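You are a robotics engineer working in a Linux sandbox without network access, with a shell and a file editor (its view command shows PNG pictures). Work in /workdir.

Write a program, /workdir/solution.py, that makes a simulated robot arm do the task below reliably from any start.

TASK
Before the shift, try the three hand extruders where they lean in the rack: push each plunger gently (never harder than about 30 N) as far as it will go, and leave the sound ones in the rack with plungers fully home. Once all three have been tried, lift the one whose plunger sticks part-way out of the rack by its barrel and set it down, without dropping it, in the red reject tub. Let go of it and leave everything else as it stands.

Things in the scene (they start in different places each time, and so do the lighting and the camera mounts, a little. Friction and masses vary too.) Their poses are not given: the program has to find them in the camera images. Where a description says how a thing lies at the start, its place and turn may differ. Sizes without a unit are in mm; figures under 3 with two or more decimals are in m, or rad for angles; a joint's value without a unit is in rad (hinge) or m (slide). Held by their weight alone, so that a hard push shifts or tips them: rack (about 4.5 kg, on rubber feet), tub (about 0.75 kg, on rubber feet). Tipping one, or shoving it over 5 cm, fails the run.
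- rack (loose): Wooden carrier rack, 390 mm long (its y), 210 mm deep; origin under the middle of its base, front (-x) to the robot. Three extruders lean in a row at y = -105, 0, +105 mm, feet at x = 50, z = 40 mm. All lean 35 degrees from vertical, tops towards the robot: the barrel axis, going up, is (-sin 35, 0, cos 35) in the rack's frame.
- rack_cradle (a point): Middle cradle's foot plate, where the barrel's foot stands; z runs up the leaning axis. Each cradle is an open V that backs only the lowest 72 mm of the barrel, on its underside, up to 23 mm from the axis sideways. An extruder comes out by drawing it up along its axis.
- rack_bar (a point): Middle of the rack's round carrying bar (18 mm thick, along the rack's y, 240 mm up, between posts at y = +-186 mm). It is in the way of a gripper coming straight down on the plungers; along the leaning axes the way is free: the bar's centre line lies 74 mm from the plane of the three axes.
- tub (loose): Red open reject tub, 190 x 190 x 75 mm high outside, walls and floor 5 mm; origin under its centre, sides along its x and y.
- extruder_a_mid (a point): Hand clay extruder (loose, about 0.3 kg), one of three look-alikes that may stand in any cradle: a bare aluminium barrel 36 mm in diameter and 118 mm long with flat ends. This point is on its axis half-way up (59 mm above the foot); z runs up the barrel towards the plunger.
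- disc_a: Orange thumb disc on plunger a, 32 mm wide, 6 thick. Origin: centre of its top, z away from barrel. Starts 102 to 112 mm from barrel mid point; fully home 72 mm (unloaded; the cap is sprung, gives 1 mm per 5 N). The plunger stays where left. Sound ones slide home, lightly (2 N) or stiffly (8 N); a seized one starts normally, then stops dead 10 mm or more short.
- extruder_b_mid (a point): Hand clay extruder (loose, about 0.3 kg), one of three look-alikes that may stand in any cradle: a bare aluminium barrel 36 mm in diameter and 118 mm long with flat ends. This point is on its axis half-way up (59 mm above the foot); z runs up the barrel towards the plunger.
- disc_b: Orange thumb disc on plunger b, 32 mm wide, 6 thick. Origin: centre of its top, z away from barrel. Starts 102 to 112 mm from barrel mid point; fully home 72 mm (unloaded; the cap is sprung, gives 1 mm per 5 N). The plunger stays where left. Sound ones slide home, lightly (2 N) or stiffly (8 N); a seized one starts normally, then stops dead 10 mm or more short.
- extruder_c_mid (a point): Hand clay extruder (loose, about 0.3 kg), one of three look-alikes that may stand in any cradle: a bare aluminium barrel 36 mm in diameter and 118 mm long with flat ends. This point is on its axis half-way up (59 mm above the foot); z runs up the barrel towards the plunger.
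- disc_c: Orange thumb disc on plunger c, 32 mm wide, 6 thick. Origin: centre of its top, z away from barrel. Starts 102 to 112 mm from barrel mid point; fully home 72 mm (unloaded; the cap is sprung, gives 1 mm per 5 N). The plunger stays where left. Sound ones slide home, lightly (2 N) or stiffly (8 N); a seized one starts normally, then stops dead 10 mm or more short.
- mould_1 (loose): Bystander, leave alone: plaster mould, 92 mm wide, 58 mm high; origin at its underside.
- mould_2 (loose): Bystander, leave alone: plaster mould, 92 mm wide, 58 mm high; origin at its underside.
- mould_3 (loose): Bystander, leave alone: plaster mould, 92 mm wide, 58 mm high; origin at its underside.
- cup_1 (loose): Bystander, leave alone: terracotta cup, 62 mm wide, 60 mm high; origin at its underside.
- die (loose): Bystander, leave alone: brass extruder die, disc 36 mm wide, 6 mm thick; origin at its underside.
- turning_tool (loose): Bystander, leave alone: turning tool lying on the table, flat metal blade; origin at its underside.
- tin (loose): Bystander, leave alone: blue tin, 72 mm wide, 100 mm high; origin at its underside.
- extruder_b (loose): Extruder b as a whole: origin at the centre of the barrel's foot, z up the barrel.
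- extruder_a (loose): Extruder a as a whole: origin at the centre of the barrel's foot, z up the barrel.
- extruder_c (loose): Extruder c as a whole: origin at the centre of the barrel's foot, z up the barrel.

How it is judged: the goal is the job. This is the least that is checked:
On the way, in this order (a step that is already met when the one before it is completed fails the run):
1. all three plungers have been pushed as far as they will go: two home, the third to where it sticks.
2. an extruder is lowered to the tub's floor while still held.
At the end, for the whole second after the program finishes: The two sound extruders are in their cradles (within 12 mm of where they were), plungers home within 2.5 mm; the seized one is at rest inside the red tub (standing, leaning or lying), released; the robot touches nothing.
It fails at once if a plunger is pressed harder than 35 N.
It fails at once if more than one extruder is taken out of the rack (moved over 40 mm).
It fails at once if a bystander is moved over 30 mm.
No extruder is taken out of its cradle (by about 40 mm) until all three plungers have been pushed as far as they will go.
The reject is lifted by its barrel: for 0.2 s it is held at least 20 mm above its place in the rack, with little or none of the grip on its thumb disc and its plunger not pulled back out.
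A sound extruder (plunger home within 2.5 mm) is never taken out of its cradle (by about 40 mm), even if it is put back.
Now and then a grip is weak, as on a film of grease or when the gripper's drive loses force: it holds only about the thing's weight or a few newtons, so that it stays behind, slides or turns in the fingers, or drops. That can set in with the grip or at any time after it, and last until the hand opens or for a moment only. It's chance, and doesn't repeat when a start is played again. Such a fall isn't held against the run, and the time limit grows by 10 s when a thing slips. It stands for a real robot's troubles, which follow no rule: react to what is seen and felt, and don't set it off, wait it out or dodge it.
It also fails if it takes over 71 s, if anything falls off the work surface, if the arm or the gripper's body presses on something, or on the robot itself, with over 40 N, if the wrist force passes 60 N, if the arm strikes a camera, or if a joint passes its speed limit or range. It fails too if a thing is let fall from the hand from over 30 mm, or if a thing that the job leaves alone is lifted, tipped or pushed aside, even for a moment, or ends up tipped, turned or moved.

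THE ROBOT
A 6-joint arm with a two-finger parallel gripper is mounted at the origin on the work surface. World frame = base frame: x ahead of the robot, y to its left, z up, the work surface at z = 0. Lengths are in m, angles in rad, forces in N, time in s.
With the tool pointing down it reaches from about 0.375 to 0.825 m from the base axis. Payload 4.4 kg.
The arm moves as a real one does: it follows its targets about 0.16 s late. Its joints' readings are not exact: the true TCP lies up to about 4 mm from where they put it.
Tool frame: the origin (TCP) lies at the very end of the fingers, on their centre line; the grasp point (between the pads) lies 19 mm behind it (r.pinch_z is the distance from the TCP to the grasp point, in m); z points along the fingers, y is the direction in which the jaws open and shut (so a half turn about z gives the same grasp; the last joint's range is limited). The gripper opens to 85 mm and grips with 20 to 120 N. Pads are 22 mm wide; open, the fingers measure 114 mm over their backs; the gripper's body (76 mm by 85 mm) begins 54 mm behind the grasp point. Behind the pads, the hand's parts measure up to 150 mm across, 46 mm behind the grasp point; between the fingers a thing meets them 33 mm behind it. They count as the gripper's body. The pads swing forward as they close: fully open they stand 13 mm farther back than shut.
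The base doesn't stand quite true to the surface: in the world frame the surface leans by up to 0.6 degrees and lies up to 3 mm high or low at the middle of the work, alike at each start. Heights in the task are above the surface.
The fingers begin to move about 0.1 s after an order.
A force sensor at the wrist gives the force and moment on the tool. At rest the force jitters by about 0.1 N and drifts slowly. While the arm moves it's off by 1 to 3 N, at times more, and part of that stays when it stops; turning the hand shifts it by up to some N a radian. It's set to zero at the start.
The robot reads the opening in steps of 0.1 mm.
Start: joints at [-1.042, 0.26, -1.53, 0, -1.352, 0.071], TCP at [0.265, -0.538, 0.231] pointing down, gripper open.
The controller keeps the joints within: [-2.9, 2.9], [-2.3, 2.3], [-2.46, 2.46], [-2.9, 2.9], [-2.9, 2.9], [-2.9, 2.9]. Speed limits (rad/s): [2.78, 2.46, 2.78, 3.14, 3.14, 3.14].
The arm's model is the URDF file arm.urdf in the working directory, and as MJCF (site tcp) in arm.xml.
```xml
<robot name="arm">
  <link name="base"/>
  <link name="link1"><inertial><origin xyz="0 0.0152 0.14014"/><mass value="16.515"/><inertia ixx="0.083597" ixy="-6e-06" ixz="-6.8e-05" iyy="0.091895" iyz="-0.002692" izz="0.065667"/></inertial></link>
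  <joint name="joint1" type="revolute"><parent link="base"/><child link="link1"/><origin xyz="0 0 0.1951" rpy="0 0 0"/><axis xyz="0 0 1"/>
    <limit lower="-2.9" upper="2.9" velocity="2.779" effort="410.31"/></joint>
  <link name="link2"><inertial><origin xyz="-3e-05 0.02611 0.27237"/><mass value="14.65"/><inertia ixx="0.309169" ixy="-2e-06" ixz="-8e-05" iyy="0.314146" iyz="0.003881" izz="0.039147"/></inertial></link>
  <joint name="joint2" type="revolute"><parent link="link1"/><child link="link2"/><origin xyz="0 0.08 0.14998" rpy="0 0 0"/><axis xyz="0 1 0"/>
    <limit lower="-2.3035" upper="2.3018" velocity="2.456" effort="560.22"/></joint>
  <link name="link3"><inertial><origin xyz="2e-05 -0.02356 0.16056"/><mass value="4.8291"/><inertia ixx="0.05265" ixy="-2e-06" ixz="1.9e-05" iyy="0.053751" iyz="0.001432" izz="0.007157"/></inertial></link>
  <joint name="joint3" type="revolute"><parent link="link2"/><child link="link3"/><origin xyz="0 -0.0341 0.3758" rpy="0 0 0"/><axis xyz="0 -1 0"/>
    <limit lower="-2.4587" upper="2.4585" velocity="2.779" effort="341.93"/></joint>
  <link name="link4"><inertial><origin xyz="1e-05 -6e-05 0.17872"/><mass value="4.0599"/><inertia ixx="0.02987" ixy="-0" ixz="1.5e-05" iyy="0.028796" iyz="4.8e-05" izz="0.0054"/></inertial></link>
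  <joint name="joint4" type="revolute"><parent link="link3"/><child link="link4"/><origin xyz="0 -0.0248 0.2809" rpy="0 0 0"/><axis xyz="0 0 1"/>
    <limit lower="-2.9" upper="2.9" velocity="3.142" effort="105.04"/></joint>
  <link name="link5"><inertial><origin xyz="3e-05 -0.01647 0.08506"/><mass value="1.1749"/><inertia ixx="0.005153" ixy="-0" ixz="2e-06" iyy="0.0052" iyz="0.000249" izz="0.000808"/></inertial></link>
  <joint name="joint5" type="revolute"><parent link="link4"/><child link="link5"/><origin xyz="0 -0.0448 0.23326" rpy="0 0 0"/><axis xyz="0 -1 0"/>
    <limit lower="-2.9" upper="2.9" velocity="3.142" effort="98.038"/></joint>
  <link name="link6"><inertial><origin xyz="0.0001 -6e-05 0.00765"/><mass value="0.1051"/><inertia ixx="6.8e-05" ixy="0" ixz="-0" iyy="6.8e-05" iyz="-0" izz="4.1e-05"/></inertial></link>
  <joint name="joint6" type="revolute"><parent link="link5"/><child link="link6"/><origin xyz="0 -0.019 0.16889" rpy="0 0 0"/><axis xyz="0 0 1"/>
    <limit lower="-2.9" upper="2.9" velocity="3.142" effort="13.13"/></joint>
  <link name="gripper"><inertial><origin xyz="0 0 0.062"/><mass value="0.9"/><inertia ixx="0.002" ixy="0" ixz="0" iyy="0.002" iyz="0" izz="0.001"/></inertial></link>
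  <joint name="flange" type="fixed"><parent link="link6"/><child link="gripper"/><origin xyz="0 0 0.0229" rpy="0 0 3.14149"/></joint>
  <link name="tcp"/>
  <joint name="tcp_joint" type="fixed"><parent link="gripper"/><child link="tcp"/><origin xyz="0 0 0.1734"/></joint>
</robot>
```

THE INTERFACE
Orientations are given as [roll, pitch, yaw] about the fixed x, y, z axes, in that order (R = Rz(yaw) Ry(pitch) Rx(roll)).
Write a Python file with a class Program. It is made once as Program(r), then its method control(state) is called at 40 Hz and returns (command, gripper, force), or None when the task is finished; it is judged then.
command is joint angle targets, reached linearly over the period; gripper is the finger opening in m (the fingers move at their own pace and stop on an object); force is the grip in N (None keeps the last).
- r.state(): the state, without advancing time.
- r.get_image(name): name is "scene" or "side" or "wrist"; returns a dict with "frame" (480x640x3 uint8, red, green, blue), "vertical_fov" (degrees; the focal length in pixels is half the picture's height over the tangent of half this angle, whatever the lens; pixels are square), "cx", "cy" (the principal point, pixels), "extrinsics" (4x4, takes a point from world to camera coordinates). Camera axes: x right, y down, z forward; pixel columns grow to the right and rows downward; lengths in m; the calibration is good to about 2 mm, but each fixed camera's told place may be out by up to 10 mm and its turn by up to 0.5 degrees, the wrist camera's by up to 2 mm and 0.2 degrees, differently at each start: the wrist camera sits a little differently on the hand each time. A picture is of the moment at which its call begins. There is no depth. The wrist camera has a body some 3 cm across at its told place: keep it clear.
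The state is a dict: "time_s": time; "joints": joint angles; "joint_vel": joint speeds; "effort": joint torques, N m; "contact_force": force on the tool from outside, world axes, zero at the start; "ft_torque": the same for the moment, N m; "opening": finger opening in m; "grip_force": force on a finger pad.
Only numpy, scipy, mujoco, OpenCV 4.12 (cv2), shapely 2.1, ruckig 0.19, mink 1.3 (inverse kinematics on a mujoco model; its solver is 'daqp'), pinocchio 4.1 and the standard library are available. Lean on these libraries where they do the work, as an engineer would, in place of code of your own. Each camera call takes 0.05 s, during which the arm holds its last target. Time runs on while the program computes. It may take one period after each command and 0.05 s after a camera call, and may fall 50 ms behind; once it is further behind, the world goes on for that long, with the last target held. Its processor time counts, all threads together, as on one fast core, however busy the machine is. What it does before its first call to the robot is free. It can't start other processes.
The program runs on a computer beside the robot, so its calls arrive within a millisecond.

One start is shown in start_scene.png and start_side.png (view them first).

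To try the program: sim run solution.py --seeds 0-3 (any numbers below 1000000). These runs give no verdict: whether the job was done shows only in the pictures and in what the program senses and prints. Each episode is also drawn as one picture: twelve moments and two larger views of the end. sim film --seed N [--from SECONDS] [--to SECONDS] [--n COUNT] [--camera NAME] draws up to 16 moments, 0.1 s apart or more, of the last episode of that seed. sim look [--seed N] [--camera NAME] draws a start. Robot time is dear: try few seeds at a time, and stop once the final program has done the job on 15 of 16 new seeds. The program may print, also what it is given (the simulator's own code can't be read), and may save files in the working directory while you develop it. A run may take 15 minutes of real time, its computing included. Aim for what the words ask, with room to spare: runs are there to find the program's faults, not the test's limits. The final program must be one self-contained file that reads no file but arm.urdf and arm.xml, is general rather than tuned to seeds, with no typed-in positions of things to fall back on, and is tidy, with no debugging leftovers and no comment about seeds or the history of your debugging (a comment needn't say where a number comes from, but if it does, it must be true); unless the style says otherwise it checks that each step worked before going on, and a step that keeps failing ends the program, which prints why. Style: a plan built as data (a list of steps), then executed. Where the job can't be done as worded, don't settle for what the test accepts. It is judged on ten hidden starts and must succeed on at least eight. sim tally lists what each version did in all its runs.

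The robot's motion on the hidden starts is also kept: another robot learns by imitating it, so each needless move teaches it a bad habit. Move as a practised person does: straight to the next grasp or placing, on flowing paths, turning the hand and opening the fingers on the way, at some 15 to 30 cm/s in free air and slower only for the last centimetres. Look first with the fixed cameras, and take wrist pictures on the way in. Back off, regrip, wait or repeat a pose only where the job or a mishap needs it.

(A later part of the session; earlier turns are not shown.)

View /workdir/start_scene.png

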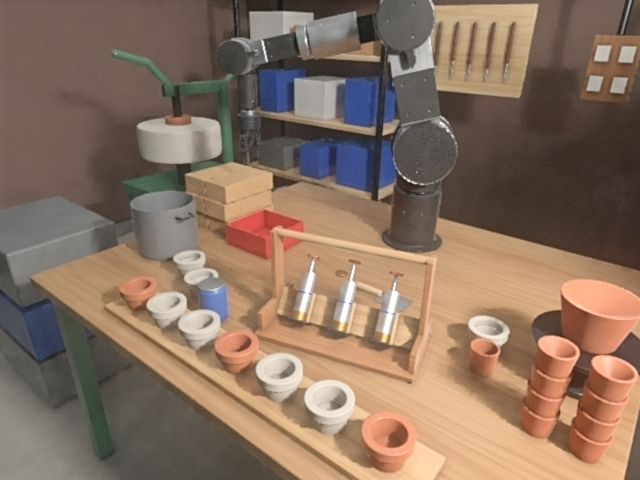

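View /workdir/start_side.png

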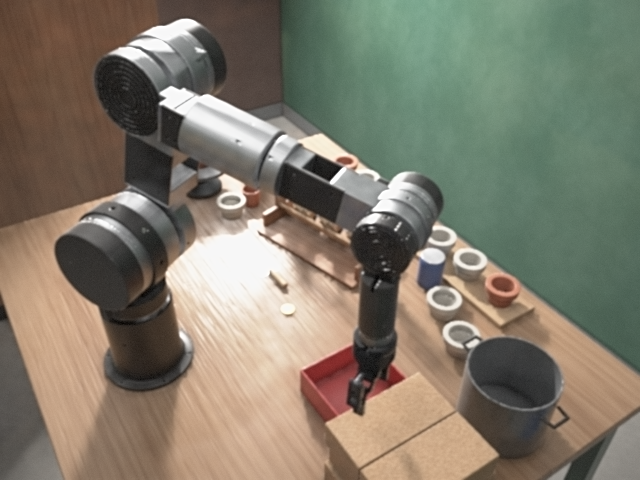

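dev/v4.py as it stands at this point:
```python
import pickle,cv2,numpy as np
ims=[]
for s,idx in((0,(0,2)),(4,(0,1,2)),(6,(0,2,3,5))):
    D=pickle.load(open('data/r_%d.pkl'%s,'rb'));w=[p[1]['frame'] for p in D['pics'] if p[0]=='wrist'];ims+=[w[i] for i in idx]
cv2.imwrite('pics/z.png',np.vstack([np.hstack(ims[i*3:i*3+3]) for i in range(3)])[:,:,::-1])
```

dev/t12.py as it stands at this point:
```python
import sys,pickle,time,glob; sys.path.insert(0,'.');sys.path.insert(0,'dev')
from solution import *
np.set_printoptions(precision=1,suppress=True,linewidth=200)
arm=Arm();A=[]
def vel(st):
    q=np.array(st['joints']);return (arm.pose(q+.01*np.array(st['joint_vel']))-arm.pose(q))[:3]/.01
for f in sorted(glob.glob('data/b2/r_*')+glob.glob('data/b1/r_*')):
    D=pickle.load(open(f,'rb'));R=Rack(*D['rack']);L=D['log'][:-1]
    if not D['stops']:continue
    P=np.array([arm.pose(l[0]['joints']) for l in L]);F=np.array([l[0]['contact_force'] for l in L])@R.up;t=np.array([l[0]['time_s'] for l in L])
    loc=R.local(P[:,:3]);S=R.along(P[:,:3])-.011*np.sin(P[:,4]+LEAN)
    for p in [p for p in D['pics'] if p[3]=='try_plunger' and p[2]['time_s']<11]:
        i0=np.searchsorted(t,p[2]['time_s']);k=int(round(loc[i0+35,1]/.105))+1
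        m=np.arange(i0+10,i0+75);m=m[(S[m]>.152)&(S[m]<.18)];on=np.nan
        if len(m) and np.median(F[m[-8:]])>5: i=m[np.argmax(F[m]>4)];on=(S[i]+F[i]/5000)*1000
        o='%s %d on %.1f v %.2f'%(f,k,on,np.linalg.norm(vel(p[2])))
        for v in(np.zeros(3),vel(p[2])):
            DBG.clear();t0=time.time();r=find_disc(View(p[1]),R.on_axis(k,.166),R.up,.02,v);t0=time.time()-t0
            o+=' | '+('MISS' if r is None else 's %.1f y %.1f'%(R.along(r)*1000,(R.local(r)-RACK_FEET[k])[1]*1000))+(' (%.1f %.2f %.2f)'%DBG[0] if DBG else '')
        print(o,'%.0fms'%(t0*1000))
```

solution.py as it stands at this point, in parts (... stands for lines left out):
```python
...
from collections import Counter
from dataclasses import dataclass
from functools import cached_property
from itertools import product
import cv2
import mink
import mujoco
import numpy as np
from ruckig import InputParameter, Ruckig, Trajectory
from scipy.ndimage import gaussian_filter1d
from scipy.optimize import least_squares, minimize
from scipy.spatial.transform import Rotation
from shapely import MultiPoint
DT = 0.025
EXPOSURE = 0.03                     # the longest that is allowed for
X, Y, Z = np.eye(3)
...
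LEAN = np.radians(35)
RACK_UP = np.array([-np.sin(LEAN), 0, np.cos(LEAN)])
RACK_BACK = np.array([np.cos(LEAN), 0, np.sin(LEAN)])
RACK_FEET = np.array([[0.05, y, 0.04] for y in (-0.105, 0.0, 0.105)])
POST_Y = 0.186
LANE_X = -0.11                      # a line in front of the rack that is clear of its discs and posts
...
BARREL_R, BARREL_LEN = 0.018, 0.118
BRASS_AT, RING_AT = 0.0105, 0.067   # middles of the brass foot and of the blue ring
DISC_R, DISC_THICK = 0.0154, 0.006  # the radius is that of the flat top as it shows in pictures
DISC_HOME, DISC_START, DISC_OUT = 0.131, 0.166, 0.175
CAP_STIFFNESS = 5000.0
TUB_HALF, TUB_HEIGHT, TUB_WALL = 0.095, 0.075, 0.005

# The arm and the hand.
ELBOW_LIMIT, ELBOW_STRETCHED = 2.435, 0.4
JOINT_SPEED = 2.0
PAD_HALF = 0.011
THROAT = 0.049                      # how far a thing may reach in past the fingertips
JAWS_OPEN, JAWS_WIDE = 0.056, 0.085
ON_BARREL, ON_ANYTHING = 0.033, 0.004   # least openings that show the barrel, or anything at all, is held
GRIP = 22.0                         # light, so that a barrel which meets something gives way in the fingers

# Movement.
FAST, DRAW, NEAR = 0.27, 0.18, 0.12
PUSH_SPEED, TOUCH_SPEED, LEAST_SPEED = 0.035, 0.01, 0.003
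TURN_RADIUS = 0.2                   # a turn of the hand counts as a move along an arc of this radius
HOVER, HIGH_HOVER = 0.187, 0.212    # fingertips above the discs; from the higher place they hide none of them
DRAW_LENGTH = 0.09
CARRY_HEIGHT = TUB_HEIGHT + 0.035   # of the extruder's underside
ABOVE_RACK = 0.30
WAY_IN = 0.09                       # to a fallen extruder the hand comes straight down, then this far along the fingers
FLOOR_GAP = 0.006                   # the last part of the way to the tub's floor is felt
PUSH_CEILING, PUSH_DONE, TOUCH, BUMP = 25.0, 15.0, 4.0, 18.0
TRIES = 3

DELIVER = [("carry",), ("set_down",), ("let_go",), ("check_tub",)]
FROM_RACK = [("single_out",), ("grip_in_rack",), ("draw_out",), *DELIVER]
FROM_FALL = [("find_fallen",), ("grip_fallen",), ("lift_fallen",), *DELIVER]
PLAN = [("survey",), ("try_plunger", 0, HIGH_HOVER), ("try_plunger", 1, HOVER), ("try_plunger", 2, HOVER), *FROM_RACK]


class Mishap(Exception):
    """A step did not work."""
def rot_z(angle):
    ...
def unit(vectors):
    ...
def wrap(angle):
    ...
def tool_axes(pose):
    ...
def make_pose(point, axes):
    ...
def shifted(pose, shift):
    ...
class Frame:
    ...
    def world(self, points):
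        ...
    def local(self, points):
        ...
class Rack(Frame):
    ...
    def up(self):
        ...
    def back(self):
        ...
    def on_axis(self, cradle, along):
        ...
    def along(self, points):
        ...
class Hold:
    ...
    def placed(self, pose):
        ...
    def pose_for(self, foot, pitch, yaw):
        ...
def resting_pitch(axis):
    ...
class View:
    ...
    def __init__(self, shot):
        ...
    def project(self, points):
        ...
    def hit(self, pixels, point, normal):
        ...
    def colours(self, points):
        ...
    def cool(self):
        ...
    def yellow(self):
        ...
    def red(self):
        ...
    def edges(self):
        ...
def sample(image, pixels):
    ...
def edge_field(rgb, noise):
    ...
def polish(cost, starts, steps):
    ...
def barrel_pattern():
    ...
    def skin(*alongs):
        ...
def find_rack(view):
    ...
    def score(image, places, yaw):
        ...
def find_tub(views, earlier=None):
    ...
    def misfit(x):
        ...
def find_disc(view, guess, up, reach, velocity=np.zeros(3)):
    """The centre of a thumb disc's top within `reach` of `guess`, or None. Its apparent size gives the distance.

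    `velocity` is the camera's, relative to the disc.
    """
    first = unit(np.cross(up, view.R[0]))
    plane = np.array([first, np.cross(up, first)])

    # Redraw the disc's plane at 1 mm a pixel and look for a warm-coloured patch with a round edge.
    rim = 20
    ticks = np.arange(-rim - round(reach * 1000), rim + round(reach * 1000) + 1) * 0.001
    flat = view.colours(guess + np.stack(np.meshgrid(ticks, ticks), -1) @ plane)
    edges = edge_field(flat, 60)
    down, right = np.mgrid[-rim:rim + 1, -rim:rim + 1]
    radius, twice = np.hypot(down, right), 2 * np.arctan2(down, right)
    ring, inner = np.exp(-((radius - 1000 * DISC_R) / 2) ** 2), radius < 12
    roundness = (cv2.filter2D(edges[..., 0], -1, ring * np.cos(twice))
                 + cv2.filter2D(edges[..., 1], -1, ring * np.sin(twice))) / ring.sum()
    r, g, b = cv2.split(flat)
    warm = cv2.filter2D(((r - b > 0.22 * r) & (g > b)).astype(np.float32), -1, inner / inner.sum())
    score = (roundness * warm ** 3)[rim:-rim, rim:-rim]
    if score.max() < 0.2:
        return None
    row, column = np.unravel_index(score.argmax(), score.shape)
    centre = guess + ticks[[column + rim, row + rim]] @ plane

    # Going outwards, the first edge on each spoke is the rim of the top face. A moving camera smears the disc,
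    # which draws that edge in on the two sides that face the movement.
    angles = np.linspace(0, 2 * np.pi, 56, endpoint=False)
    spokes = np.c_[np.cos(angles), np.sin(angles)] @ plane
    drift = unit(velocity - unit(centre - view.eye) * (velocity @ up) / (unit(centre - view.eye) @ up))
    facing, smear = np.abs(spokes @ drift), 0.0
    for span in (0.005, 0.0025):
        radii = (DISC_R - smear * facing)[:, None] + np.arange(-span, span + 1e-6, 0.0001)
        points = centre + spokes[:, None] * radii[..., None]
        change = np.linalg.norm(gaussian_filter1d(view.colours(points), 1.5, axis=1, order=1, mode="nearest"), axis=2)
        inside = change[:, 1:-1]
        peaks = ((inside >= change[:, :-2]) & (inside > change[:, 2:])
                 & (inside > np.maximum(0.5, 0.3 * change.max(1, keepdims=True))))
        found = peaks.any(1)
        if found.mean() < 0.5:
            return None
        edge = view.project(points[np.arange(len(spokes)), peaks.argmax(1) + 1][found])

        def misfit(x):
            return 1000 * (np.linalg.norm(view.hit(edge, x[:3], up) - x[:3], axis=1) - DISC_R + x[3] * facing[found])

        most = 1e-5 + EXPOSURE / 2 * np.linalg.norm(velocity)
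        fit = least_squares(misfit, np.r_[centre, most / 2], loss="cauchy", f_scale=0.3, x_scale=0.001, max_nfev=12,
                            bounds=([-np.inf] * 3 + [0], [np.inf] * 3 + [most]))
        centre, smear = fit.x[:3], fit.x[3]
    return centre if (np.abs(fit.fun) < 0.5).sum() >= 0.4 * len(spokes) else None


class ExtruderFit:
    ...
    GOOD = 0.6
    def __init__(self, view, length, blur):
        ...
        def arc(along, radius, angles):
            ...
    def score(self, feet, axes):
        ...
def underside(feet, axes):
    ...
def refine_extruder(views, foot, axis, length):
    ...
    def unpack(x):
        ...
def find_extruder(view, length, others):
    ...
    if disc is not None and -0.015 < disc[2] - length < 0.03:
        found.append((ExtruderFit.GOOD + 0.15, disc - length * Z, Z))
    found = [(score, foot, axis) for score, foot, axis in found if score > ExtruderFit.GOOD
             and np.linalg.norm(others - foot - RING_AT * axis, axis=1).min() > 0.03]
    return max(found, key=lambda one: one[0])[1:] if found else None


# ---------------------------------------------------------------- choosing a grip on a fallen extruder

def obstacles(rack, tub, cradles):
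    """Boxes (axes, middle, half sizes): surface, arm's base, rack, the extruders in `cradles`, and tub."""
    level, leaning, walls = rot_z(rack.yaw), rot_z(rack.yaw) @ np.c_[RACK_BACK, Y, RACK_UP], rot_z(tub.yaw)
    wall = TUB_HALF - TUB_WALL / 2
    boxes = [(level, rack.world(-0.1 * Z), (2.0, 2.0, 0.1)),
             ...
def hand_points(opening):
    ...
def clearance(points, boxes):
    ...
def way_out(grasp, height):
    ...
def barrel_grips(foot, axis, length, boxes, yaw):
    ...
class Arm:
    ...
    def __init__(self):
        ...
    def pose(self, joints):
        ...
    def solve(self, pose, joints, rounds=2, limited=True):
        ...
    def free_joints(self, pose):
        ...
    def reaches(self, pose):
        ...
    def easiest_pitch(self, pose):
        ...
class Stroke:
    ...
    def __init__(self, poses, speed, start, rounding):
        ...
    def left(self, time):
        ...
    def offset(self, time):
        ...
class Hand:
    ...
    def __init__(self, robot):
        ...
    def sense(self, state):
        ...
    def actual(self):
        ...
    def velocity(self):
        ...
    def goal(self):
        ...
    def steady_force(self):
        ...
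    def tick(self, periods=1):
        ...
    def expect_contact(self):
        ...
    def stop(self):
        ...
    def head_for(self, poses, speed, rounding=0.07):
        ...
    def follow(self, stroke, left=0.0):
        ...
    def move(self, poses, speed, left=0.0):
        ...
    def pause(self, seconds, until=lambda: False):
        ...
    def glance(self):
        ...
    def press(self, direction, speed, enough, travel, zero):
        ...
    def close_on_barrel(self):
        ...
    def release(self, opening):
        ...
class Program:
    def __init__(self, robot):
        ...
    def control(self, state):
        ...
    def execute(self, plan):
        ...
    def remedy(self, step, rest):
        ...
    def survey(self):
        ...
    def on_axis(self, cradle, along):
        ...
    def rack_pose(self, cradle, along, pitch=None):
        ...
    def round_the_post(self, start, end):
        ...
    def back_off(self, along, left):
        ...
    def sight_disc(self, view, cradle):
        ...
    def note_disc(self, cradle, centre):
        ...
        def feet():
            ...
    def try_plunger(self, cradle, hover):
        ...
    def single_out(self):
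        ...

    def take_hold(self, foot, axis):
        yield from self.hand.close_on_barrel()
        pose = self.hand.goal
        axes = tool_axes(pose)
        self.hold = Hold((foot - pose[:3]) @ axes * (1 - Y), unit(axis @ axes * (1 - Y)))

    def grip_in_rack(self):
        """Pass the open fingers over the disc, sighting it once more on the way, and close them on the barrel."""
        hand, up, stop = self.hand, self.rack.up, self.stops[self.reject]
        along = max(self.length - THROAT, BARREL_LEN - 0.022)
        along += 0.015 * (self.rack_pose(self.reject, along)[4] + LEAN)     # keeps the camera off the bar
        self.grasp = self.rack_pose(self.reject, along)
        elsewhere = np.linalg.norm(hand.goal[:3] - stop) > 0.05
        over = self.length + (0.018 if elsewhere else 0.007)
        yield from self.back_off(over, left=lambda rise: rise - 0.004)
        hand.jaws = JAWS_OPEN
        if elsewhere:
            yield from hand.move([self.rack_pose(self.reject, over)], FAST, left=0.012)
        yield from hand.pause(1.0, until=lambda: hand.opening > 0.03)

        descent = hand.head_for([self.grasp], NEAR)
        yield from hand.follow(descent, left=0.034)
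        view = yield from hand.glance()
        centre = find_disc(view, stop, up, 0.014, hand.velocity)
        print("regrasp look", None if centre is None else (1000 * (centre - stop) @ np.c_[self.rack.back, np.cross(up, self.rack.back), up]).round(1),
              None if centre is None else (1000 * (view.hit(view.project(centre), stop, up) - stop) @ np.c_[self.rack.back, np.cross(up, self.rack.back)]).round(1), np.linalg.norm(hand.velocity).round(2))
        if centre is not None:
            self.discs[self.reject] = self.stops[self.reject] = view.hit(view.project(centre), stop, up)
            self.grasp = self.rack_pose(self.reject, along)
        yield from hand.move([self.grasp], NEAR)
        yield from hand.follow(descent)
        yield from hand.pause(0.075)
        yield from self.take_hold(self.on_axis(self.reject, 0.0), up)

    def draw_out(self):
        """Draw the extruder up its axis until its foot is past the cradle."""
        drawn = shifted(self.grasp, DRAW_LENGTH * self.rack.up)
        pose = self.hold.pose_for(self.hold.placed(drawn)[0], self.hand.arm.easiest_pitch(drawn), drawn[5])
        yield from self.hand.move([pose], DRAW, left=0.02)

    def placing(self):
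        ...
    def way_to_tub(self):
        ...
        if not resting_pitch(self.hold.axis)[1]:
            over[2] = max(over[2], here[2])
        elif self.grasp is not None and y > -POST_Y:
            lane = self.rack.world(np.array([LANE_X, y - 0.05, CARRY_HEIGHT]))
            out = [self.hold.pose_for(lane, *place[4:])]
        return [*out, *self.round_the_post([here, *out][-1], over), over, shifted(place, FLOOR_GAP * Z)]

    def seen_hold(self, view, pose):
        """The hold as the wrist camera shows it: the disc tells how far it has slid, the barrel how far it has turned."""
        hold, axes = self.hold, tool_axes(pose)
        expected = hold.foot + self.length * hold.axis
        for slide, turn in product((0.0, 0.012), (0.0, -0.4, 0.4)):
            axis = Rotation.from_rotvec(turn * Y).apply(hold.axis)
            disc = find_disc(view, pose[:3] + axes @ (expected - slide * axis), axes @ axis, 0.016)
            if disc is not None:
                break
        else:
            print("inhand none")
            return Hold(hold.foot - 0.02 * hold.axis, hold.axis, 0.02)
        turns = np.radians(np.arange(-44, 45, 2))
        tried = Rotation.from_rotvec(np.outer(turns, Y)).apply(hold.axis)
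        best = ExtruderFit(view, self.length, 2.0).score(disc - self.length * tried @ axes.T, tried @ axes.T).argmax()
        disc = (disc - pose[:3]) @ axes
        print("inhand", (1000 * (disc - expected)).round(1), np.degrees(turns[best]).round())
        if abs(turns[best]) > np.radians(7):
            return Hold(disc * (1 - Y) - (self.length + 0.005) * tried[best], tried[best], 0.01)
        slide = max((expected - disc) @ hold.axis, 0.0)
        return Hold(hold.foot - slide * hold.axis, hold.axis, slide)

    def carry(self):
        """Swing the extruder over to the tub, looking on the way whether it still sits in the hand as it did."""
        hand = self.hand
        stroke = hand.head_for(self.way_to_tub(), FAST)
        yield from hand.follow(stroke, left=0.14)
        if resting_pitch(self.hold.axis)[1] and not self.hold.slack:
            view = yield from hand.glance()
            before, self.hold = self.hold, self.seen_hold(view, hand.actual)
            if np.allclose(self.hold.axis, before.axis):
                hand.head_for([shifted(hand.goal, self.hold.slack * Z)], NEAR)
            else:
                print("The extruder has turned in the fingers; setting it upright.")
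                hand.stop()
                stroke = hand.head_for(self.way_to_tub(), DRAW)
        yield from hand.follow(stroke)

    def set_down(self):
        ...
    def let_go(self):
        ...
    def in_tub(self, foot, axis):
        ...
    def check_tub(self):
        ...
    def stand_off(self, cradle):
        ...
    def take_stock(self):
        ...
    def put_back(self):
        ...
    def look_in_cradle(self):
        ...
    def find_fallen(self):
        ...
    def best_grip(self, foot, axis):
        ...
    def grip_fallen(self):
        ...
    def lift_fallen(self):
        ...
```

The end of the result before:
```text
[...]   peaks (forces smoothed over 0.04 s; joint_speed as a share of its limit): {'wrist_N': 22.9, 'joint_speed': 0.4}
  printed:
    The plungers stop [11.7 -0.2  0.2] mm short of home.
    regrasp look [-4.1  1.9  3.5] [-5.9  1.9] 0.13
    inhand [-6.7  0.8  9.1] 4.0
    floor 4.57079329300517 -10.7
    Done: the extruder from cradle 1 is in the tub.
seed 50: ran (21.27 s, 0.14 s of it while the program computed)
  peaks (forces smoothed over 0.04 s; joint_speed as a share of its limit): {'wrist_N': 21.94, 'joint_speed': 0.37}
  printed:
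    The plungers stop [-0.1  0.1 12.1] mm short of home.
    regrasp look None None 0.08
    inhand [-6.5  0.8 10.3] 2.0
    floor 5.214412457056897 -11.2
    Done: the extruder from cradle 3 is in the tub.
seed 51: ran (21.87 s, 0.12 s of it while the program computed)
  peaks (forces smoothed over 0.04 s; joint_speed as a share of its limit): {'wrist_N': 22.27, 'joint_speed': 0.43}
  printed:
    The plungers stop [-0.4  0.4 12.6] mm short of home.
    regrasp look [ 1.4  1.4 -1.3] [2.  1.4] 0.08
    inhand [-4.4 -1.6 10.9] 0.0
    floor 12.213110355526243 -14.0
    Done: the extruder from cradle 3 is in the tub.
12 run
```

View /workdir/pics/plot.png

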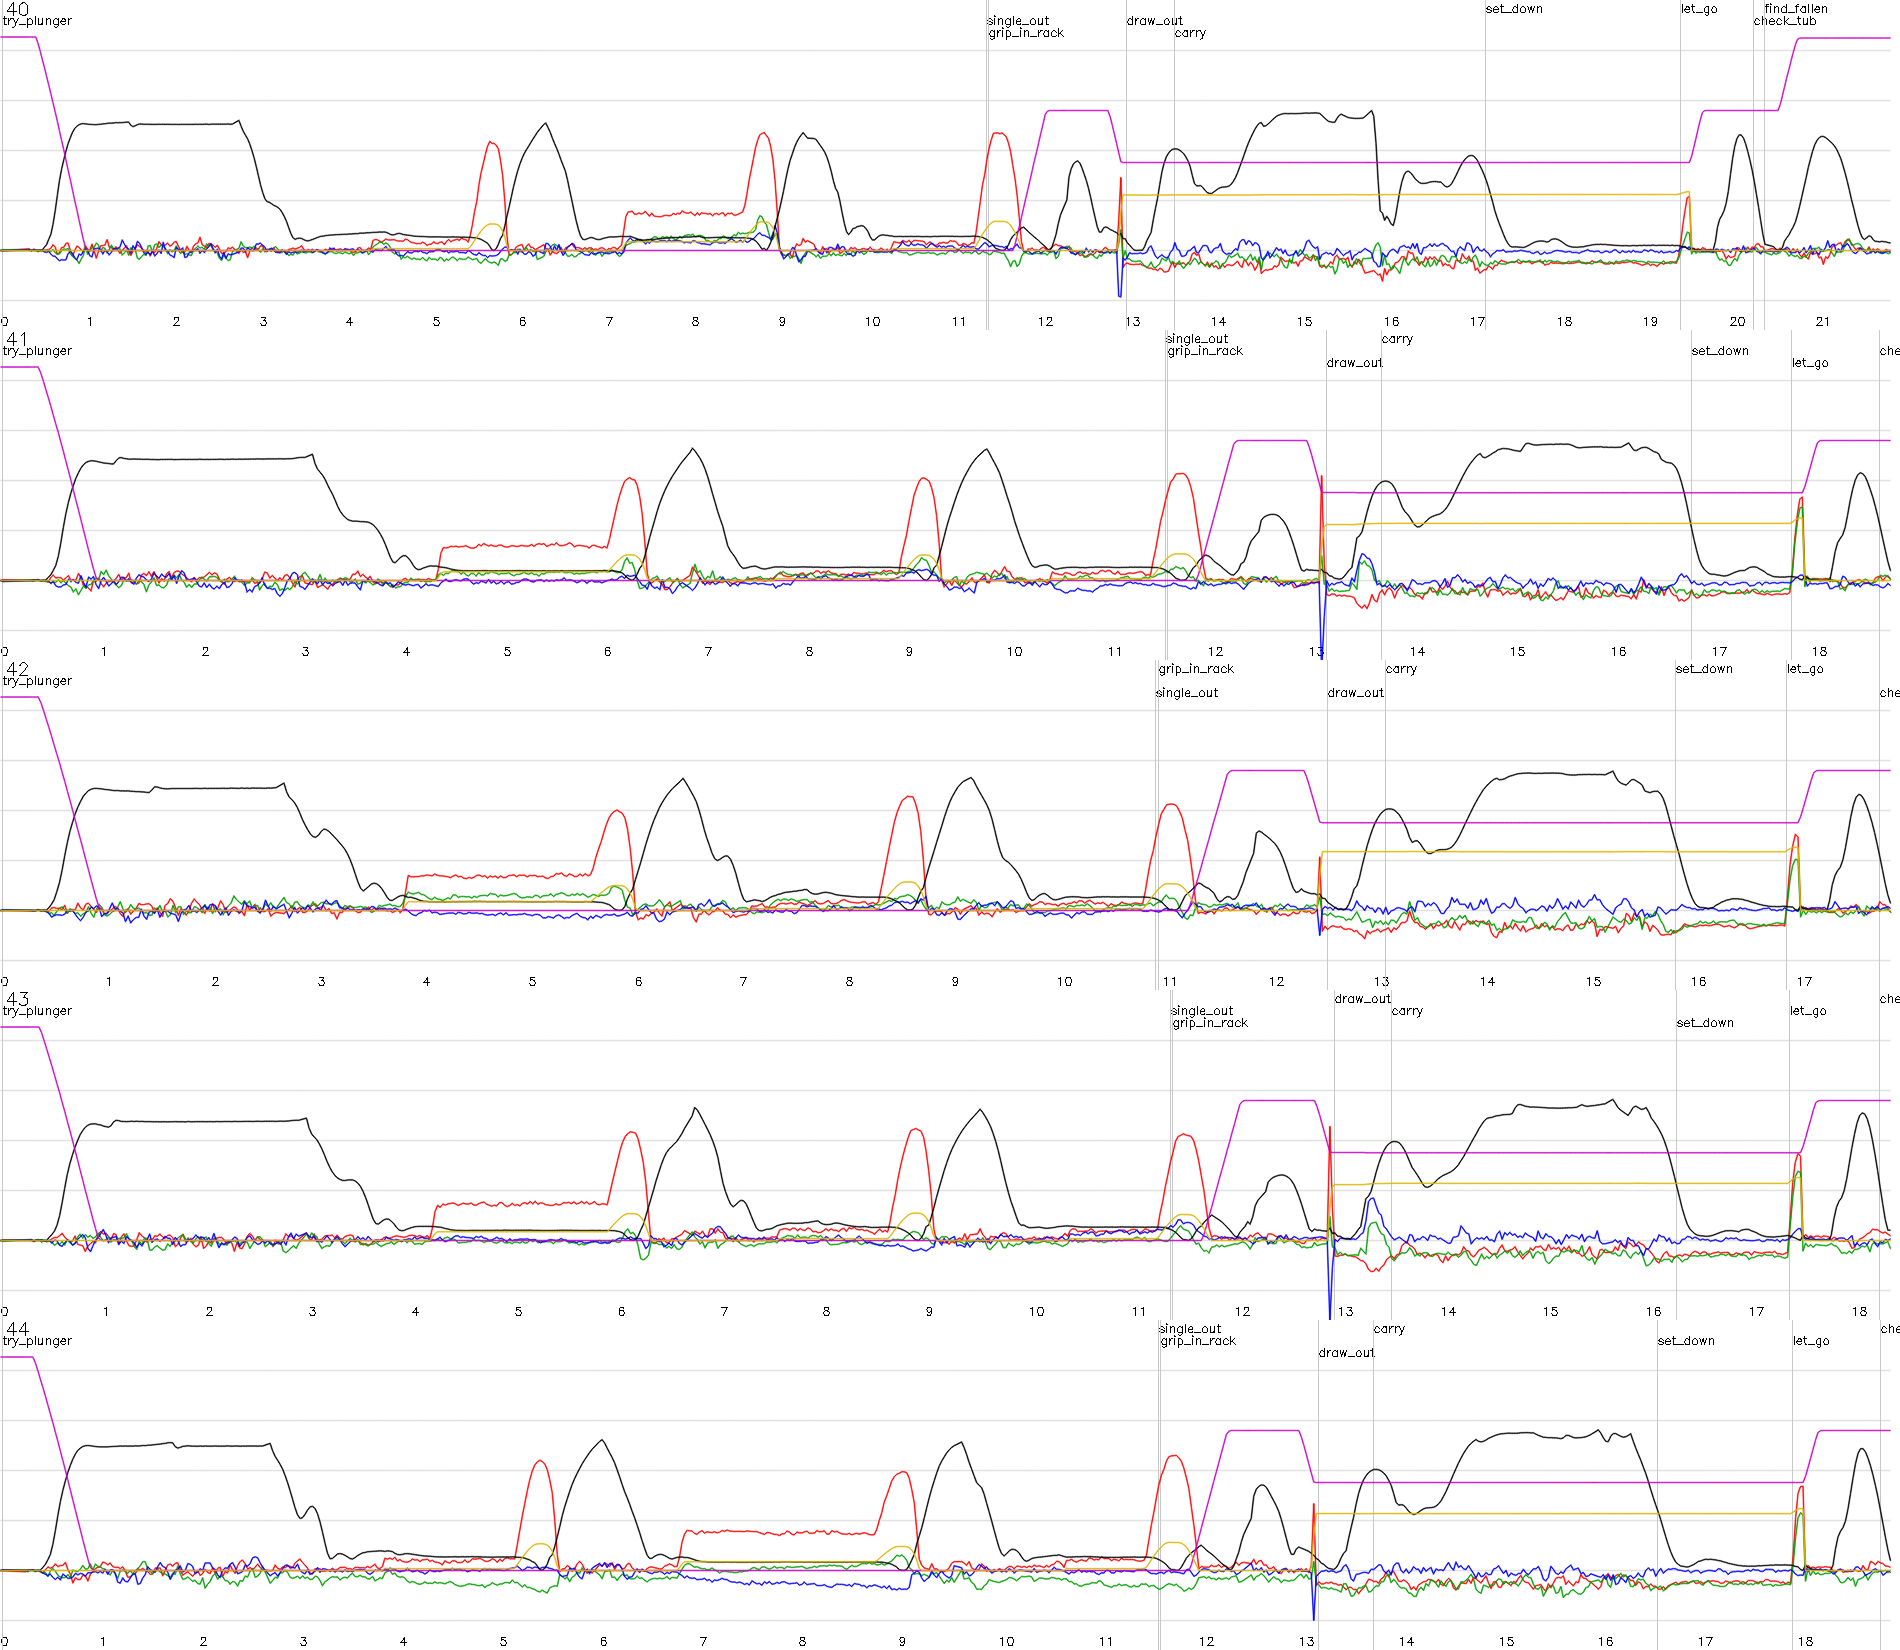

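```bash
cd /workdir; mkdir -p data/b3; cp data/r_4?.pkl data/r_5[01].pkl data/b3; cat > dev/v6.py <<'E'
import pickle,cv2,numpy as np
ims=[]
for s,st in[(k,'carry') for k in(40,47,49,50,51,41,44,46)]+[(k,'grip_in_rack') for k in(50,49,47,44)]:
    D=pickle.load(open('data/b3/r_%d.pkl'%s,'rb'));im=[p[1]['frame'] for p in D['pics'] if p[3]==st][0].copy();cv2.putText(im,str(s),(5,25),0,1,(0,0,0),2);ims.append(im[:,80:560])
cv2.imwrite('pics/z.png',np.vstack([np.hstack(ims[i*4:i*4+4]) for i in range(3)])[:,:,::-1])
E
python dev/v6.py
```

View /workdir/pics/z.png

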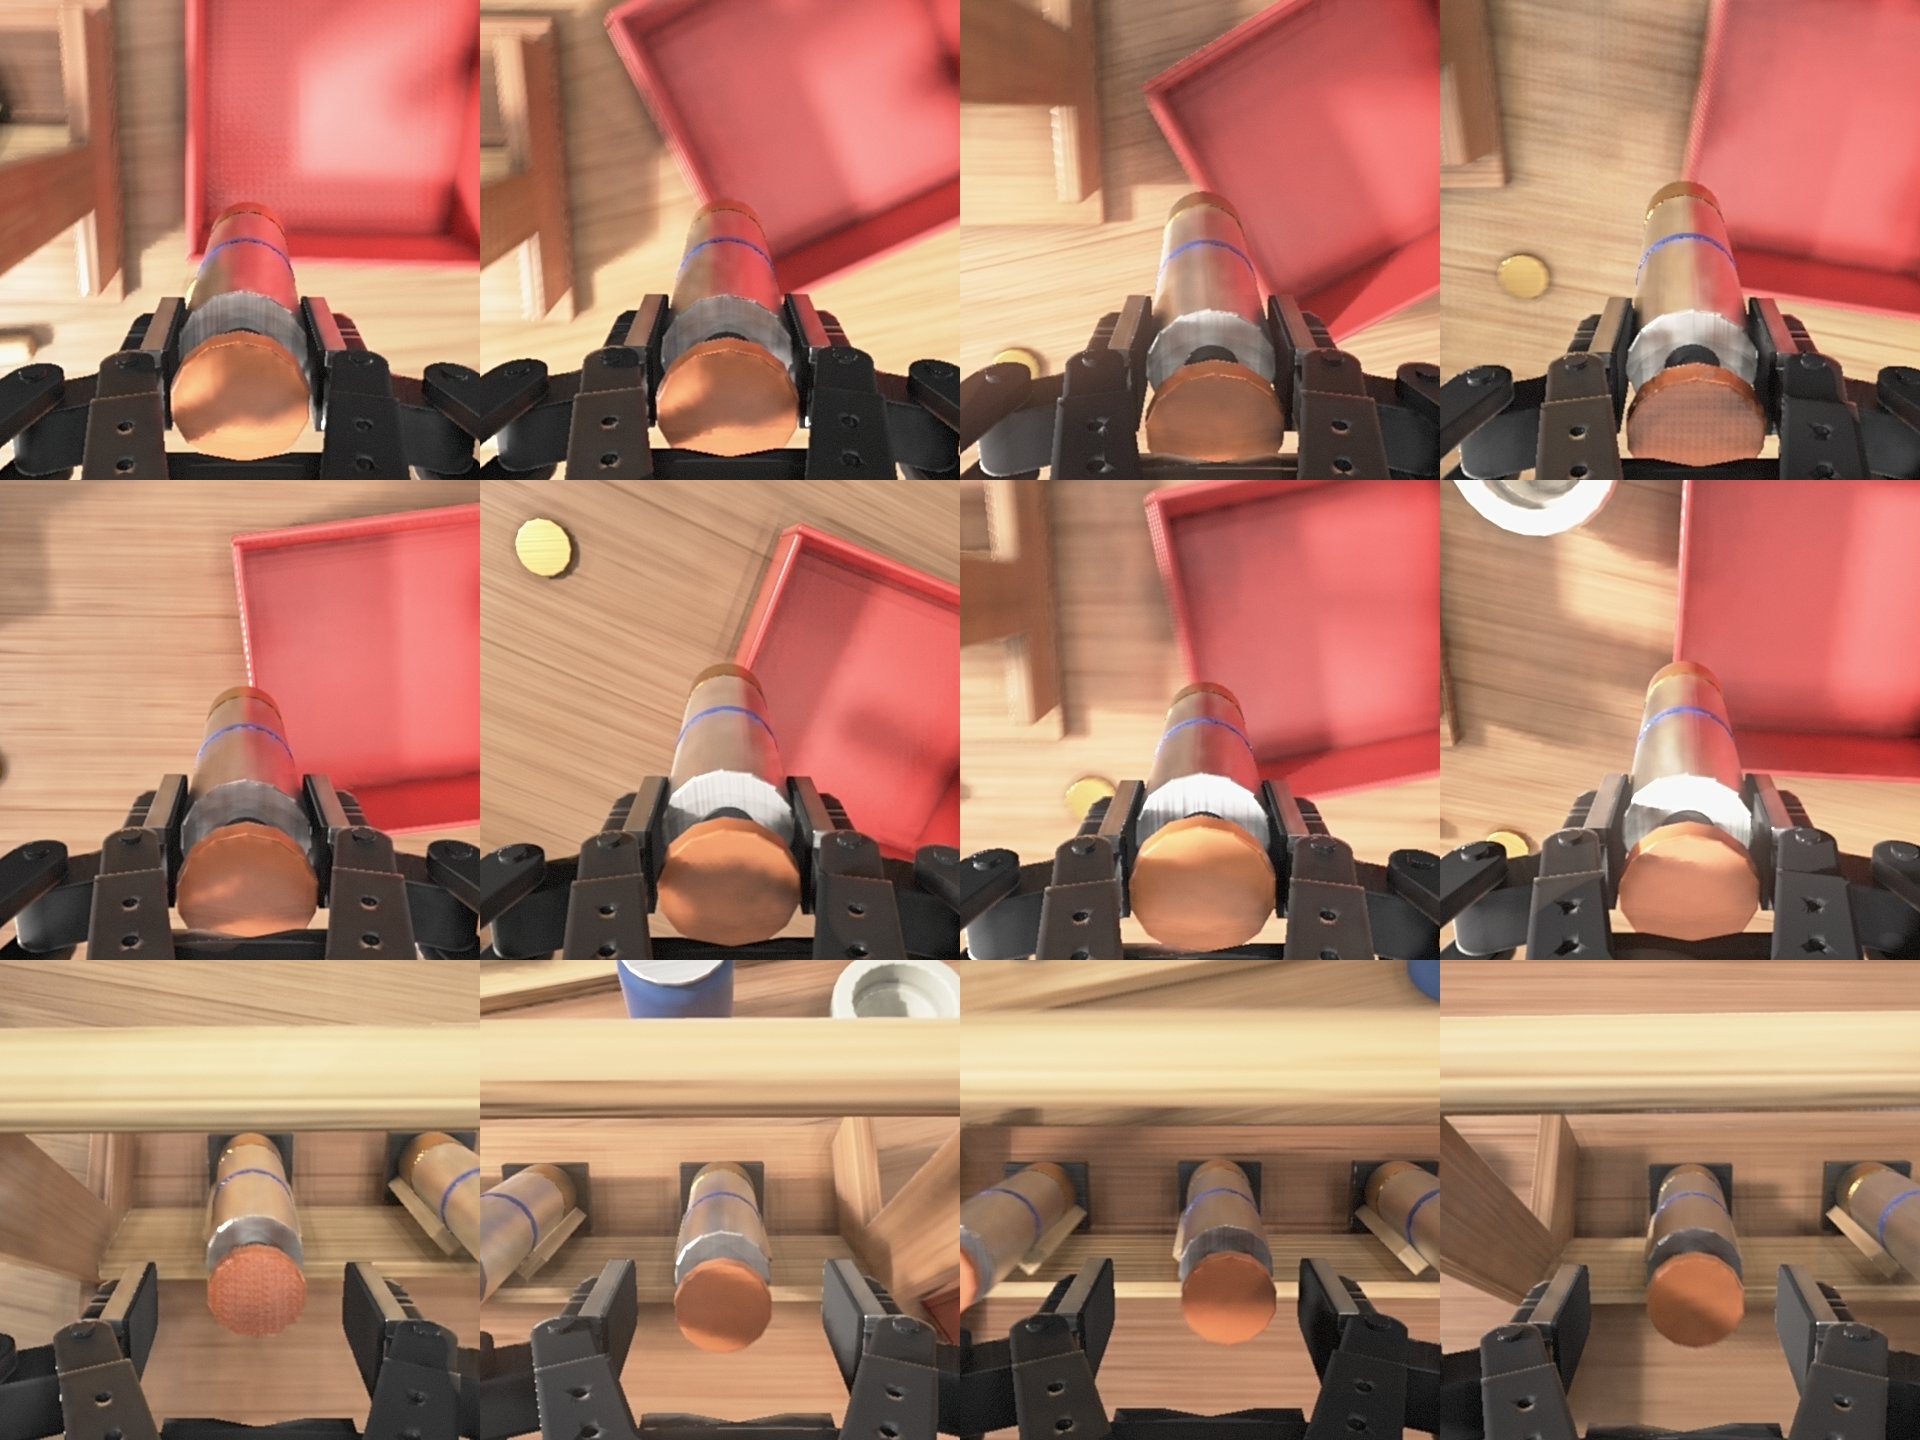

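```bash
cd /workdir; python - <<'E'
s=open('solution.py').read()
def rep(a,b):
    global s
    assert s.count(a)==1,a
    s=s.replace(a,b)
rep('''    angles = np.linspace(0, 2 * np.pi, 56, endpoint=False)
    spokes = np.c_[np.cos(angles), np.sin(angles)] @ plane
''','''    angles = np.linspace(0, 2 * np.pi, 56 * 5, endpoint=False)
    fans = (np.c_[np.cos(angles), np.sin(angles)] @ plane).reshape(56, 5, 1, 3)
    spokes = fans[:, 2, 0]
''')
rep('''        points = centre + spokes[:, None] * radii[..., None]
        change = np.linalg.norm(gaussian_filter1d(view.colours(points), 1.5, axis=1, order=1, mode="nearest"), axis=2)
''','''        points = centre + fans * radii[:, None, :, None]
        colours = view.colours(points.reshape(len(angles), -1, 3)).reshape(points.shape).mean(1)
        change = np.linalg.norm(gaussian_filter1d(colours, 2.0, axis=1, order=1, mode="nearest"), axis=2)
''')
rep("points[np.arange(len(spokes)), peaks.argmax(1) + 1][found]","points[np.arange(len(spokes)), 2, peaks.argmax(1) + 1][found]")
rep("np.maximum(0.5, 0.3 * change","np.maximum(0.45, 0.3 * change")
a=s.index("    def seen_hold");b=s.index("    def carry(self)")
s=s[:a]+s[b:]
rep("self.seen_hold(view, hand.actual)","seen_hold(view, hand.actual, self.hold, self.length)")
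rep("# ---------------------------------------------------------------- choosing a grip",'''def seen_hold(view, pose, hold, length):
    """How an extruder that hangs from the fingers sits in them now, having sat as `hold`."""
    axes = tool_axes(pose)
    cool = cv2.GaussianBlur(view.cool, (0, 0), 1.2)

    def arc(along, radius, angles):
        return (hold.foot + along * hold.axis + radius * np.outer(np.sin(angles), Y)
                + radius * np.outer(np.cos(angles), np.cross(hold.axis, Y)))

    def look(points, shifts):
        return sample(cool, view.project(pose[:3] + (points + shifts[:, None]) @ axes.T))

    # A turn carries the blue ring away from its place; the disc then shows how far it has gone.
    near = np.radians(np.arange(-50, 51, 10))
    shifts = np.mgrid[-0.01:0.0061:0.0004, -0.003:0.0031:0.001, 0:1].reshape(3, -1).T
    below, ring, above = (look(arc(RING_AT + step, BARREL_R, near), shifts) for step in (-0.009, 0, 0.009))
    print("ring %.2f" % np.median(ring - np.maximum(below, above), axis=1).max(), 1000 * shifts[np.median(ring - np.maximum(below, above), axis=1).argmax()])
    if np.median(ring - np.maximum(below, above), axis=1).max() < 0.25:
        pivot = -0.008 * Z
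        for turn, slide in product((0.25, 0.45, 0.65), (0.0, 0.012)):
            axis = Rotation.from_rotvec(-turn * Y).apply(hold.axis)
            guess = pivot + ((hold.foot - pivot) @ hold.axis + length - slide) * axis
            disc = find_disc(view, pose[:3] + axes @ guess, axes @ axis, 0.01)
            if disc is not None:
                disc = (disc - pose[:3]) @ axes * (1 - Y)
                axis = unit(disc - pivot + ((pivot - hold.foot) @ np.cross(hold.axis, Y)) * np.cross(axis, Y))
                print("turned", disc, np.degrees(np.arcsin(np.cross(hold.axis, axis)[1])))
                if axis @ hold.axis < np.cos(np.radians(10)):
                    return Hold(-BARREL_LEN * axis, axis, MOST_SLIDE)
                break

    # A slide makes the disc's outline, orange against grey barrel and black pads, look smaller.
    rim = np.radians(np.arange(-100, 101, 10))
    along = np.where(np.abs(rim) < np.radians(85), length - DISC_THICK, length - DISC_THICK / 2)[:, None]
    grid = np.mgrid[-0.006:0.0061:0.001, -0.004:0.0041:0.001, -0.006:0.027:0.002].reshape(3, -1).T
    shifts = grid * (1 - Z) - grid[:, 2:] * hold.axis
    inside, outside = (look(arc(along, DISC_R + step, rim), shifts) for step in (-0.0003, 0.0011))
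    contrast = np.clip(outside - inside, 0, 1).mean(1)
    slide = grid[contrast.argmax(), 2]
    print("slide", grid[contrast.argmax()] * 1000, contrast.max().round(2))
    slack = MOST_SLIDE if contrast.max() < 0.35 else slide + 0.003 if slide > 0.003 else 0.0
    return Hold(hold.foot - slack * hold.axis, hold.axis, slack)


# ---------------------------------------------------------------- choosing a grip''')
rep("JAWS_OPEN, JAWS_WIDE","MOST_SLIDE = 0.022                  # length of barrel between the pads\nJAWS_OPEN, JAWS_WIDE")
rep("BARREL_LEN - 0.022)","BARREL_LEN - MOST_SLIDE)")
rep("shifted(self.grasp, DRAW_LENGTH * self.rack.up)","shifted(self.grasp, DRAW_LENGTH * self.rack.up + 0.003 * self.rack.back)")
rep("until its foot is past the cradle.","until its foot is past the cradle, easing it off the cradle's sides.")
open('solution.py','w').write(s)
E
cat > dev/t13.py <<'E'
import sys,pickle,time,glob; sys.path.insert(0,'.');sys.path.insert(0,'dev')
from solution import *
np.set_printoptions(precision=1,suppress=True,linewidth=200)
arm=Arm()
def vel(st):
    q=np.array(st['joints']);return (arm.pose(q+.01*np.array(st['joint_vel']))-arm.pose(q))[:3]/.01
for f in sorted(glob.glob(sys.argv[1])):
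    D=pickle.load(open(f,'rb'));R=Rack(*D['rack']);L=D['log'];stop=D['stops'][D['reject']]
    g=[l for l in L if l[2]=='grip_in_rack'][-1][3];A=tool_axes(g)
    h=Hold((stop-D['length']*R.up-g[:3])@A*(1-Y),R.up@A)
    p=[p for p in D['pics'] if p[3]=='carry'][0];print(f,end=' ');t0=time.time()
    r=seen_hold(View(p[1]),arm.pose(p[2]['joints']),h,D['length']);print('    %.0fms'%(1000*(time.time()-t0)),end=' ')
    p=[p for p in D['pics'] if p[3]=='grip_in_rack'][0];c=find_disc(View(p[1]),stop,R.up,.014,vel(p[2]));print(None if c is None else (c-stop)*1000)
E
python dev/t13.py 'data/b3/r_*' | paste - - - ; sed -i 's/for v in(np.zeros(3),vel(p\[2\]))/for v in(vel(p[2]),)/; s/^arm=Arm();A=\[\]/arm=Arm();DBG=[]/' dev/t12.py; python dev/t12.py | grep -v "on nan" ; python dev/t12.py | grep -E "MISS|_30|_32"
```

```text
data/b3/r_40.pkl ring 0.52 [1.6 0.  0. ]	slide [ 2. -3. -2.] 0.84	    19ms [ 0.1 -0.  -0.9]
data/b3/r_41.pkl ring 0.70 [ 2.4 -1.   0. ]	slide [ 4. -1. -6.] 0.83	    11ms [-0.3 -0.1  3.1]
data/b3/r_42.pkl ring 0.64 [ 2.8 -1.   0. ]	slide [ 5. -3. -6.] 0.44	    11ms [ 0.2 -0.  -0.9]
data/b3/r_43.pkl ring 0.76 [ 1.2 -1.   0. ]	slide [ 2. -1. -4.] 0.77	    11ms [-0.2  0.   2.2]
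data/b3/r_44.pkl ring 0.55 [ 1.6 -2.   0. ]	slide [ 4. -2. -6.] 0.8	    11ms [-0.1  0.   1.3]
data/b3/r_45.pkl ring 0.38 [2.4 0.  0. ]	slide [ 2. -1.  0.] 0.76	    9ms [-0.   0.1  0.1]
data/b3/r_46.pkl ring 0.67 [ 1.2 -1.   0. ]	slide [ 1. -1. -2.] 0.47	    11ms [-0.2 -0.   1.8]
data/b3/r_47.pkl ring 0.60 [ 1.6 -1.   0. ]	slide [-2. -1.  6.] 0.69	    10ms [ 0.6 -0.4 -4.4]
data/b3/r_48.pkl ring 0.44 [ 0.8 -1.   0. ]	slide [ 2. -2. -2.] 0.75	    11ms [ 0.1  0.  -0.2]
data/b3/r_49.pkl ring 0.49 [ 0.4 -1.   0. ]	slide [-5.  1.  0.] 0.55	    10ms [-0.2 -0.   2.6]
data/b3/r_50.pkl ring 0.87 [-2. -1.  0.]	slide [-4.  1. -2.] 0.71	    10ms [  3.2   1.1 -55. ]
data/b3/r_51.pkl ring 0.64 [-0.8 -1.   0. ]	slide [ 0. -1. -2.] 0.7	    10ms [-0.4  0.1  0.5]
data/b1/r_13.pkl 0 on 169.7 v 0.28 | s 171.3 y -0.5 19ms
data/b1/r_14.pkl 0 on 163.3 v 0.28 | s 164.5 y 0.3 14ms
data/b1/r_2.pkl 0 on 161.8 v 0.26 | s 165.9 y -0.6 14ms
data/b1/r_21.pkl 2 on 167.0 v 0.21 | s 171.5 y -3.0 12ms
data/b1/r_3.pkl 2 on 167.8 v 0.25 | s 170.4 y -1.3 13ms
data/b1/r_4.pkl 1 on 163.5 v 0.25 | s 163.6 y -1.8 14ms
data/b1/r_6.pkl 1 on 168.0 v 0.25 | s 171.2 y -0.2 13ms
data/b1/r_6.pkl 1 on 168.0 v 0.08 | MISS 4ms
data/b1/r_6.pkl 1 on 168.0 v 0.02 | MISS 4ms
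data/b1/r_7.pkl 1 on 164.5 v 0.23 | s 164.5 y 0.4 13ms
data/b2/r_30.pkl 2 on 167.9 v 0.24 | s 165.6 y -4.1 14ms
data/b2/r_31.pkl 2 on 164.9 v 0.23 | s 166.2 y -0.5 14ms
data/b2/r_32.pkl 1 on 167.5 v 0.23 | s 174.5 y -7.8 19ms
data/b2/r_33.pkl 2 on 167.3 v 0.24 | s 166.9 y -1.8 16ms
data/b2/r_34.pkl 1 on 164.3 v 0.23 | s 164.1 y 0.3 18ms
data/b2/r_35.pkl 2 on 166.9 v 0.23 | s 166.6 y -1.1 15ms
data/b2/r_36.pkl 2 on 166.6 v 0.20 | s 166.6 y -0.4 17ms
data/b2/r_37.pkl 2 on 162.8 v 0.25 | s 162.8 y -0.4 17ms
data/b1/r_6.pkl 1 on 168.0 v 0.08 | MISS 4ms
data/b1/r_6.pkl 1 on 168.0 v 0.02 | MISS 3ms
data/b2/r_30.pkl 0 on nan v 0.25 | s 163.7 y -4.9 17ms
data/b2/r_30.pkl 1 on nan v 0.26 | s 164.2 y -4.3 17ms
data/b2/r_30.pkl 2 on 167.9 v 0.24 | s 165.6 y -4.1 16ms
data/b2/r_32.pkl 0 on nan v 0.25 | s 179.9 y -8.3 13ms
data/b2/r_32.pkl 0 on nan v 0.00 | s 172.4 y -8.0 12ms
data/b2/r_32.pkl 1 on 167.5 v 0.23 | s 174.5 y -7.8 14ms
data/b2/r_32.pkl 2 on nan v 0.23 | s 175.2 y -9.0 13ms
```

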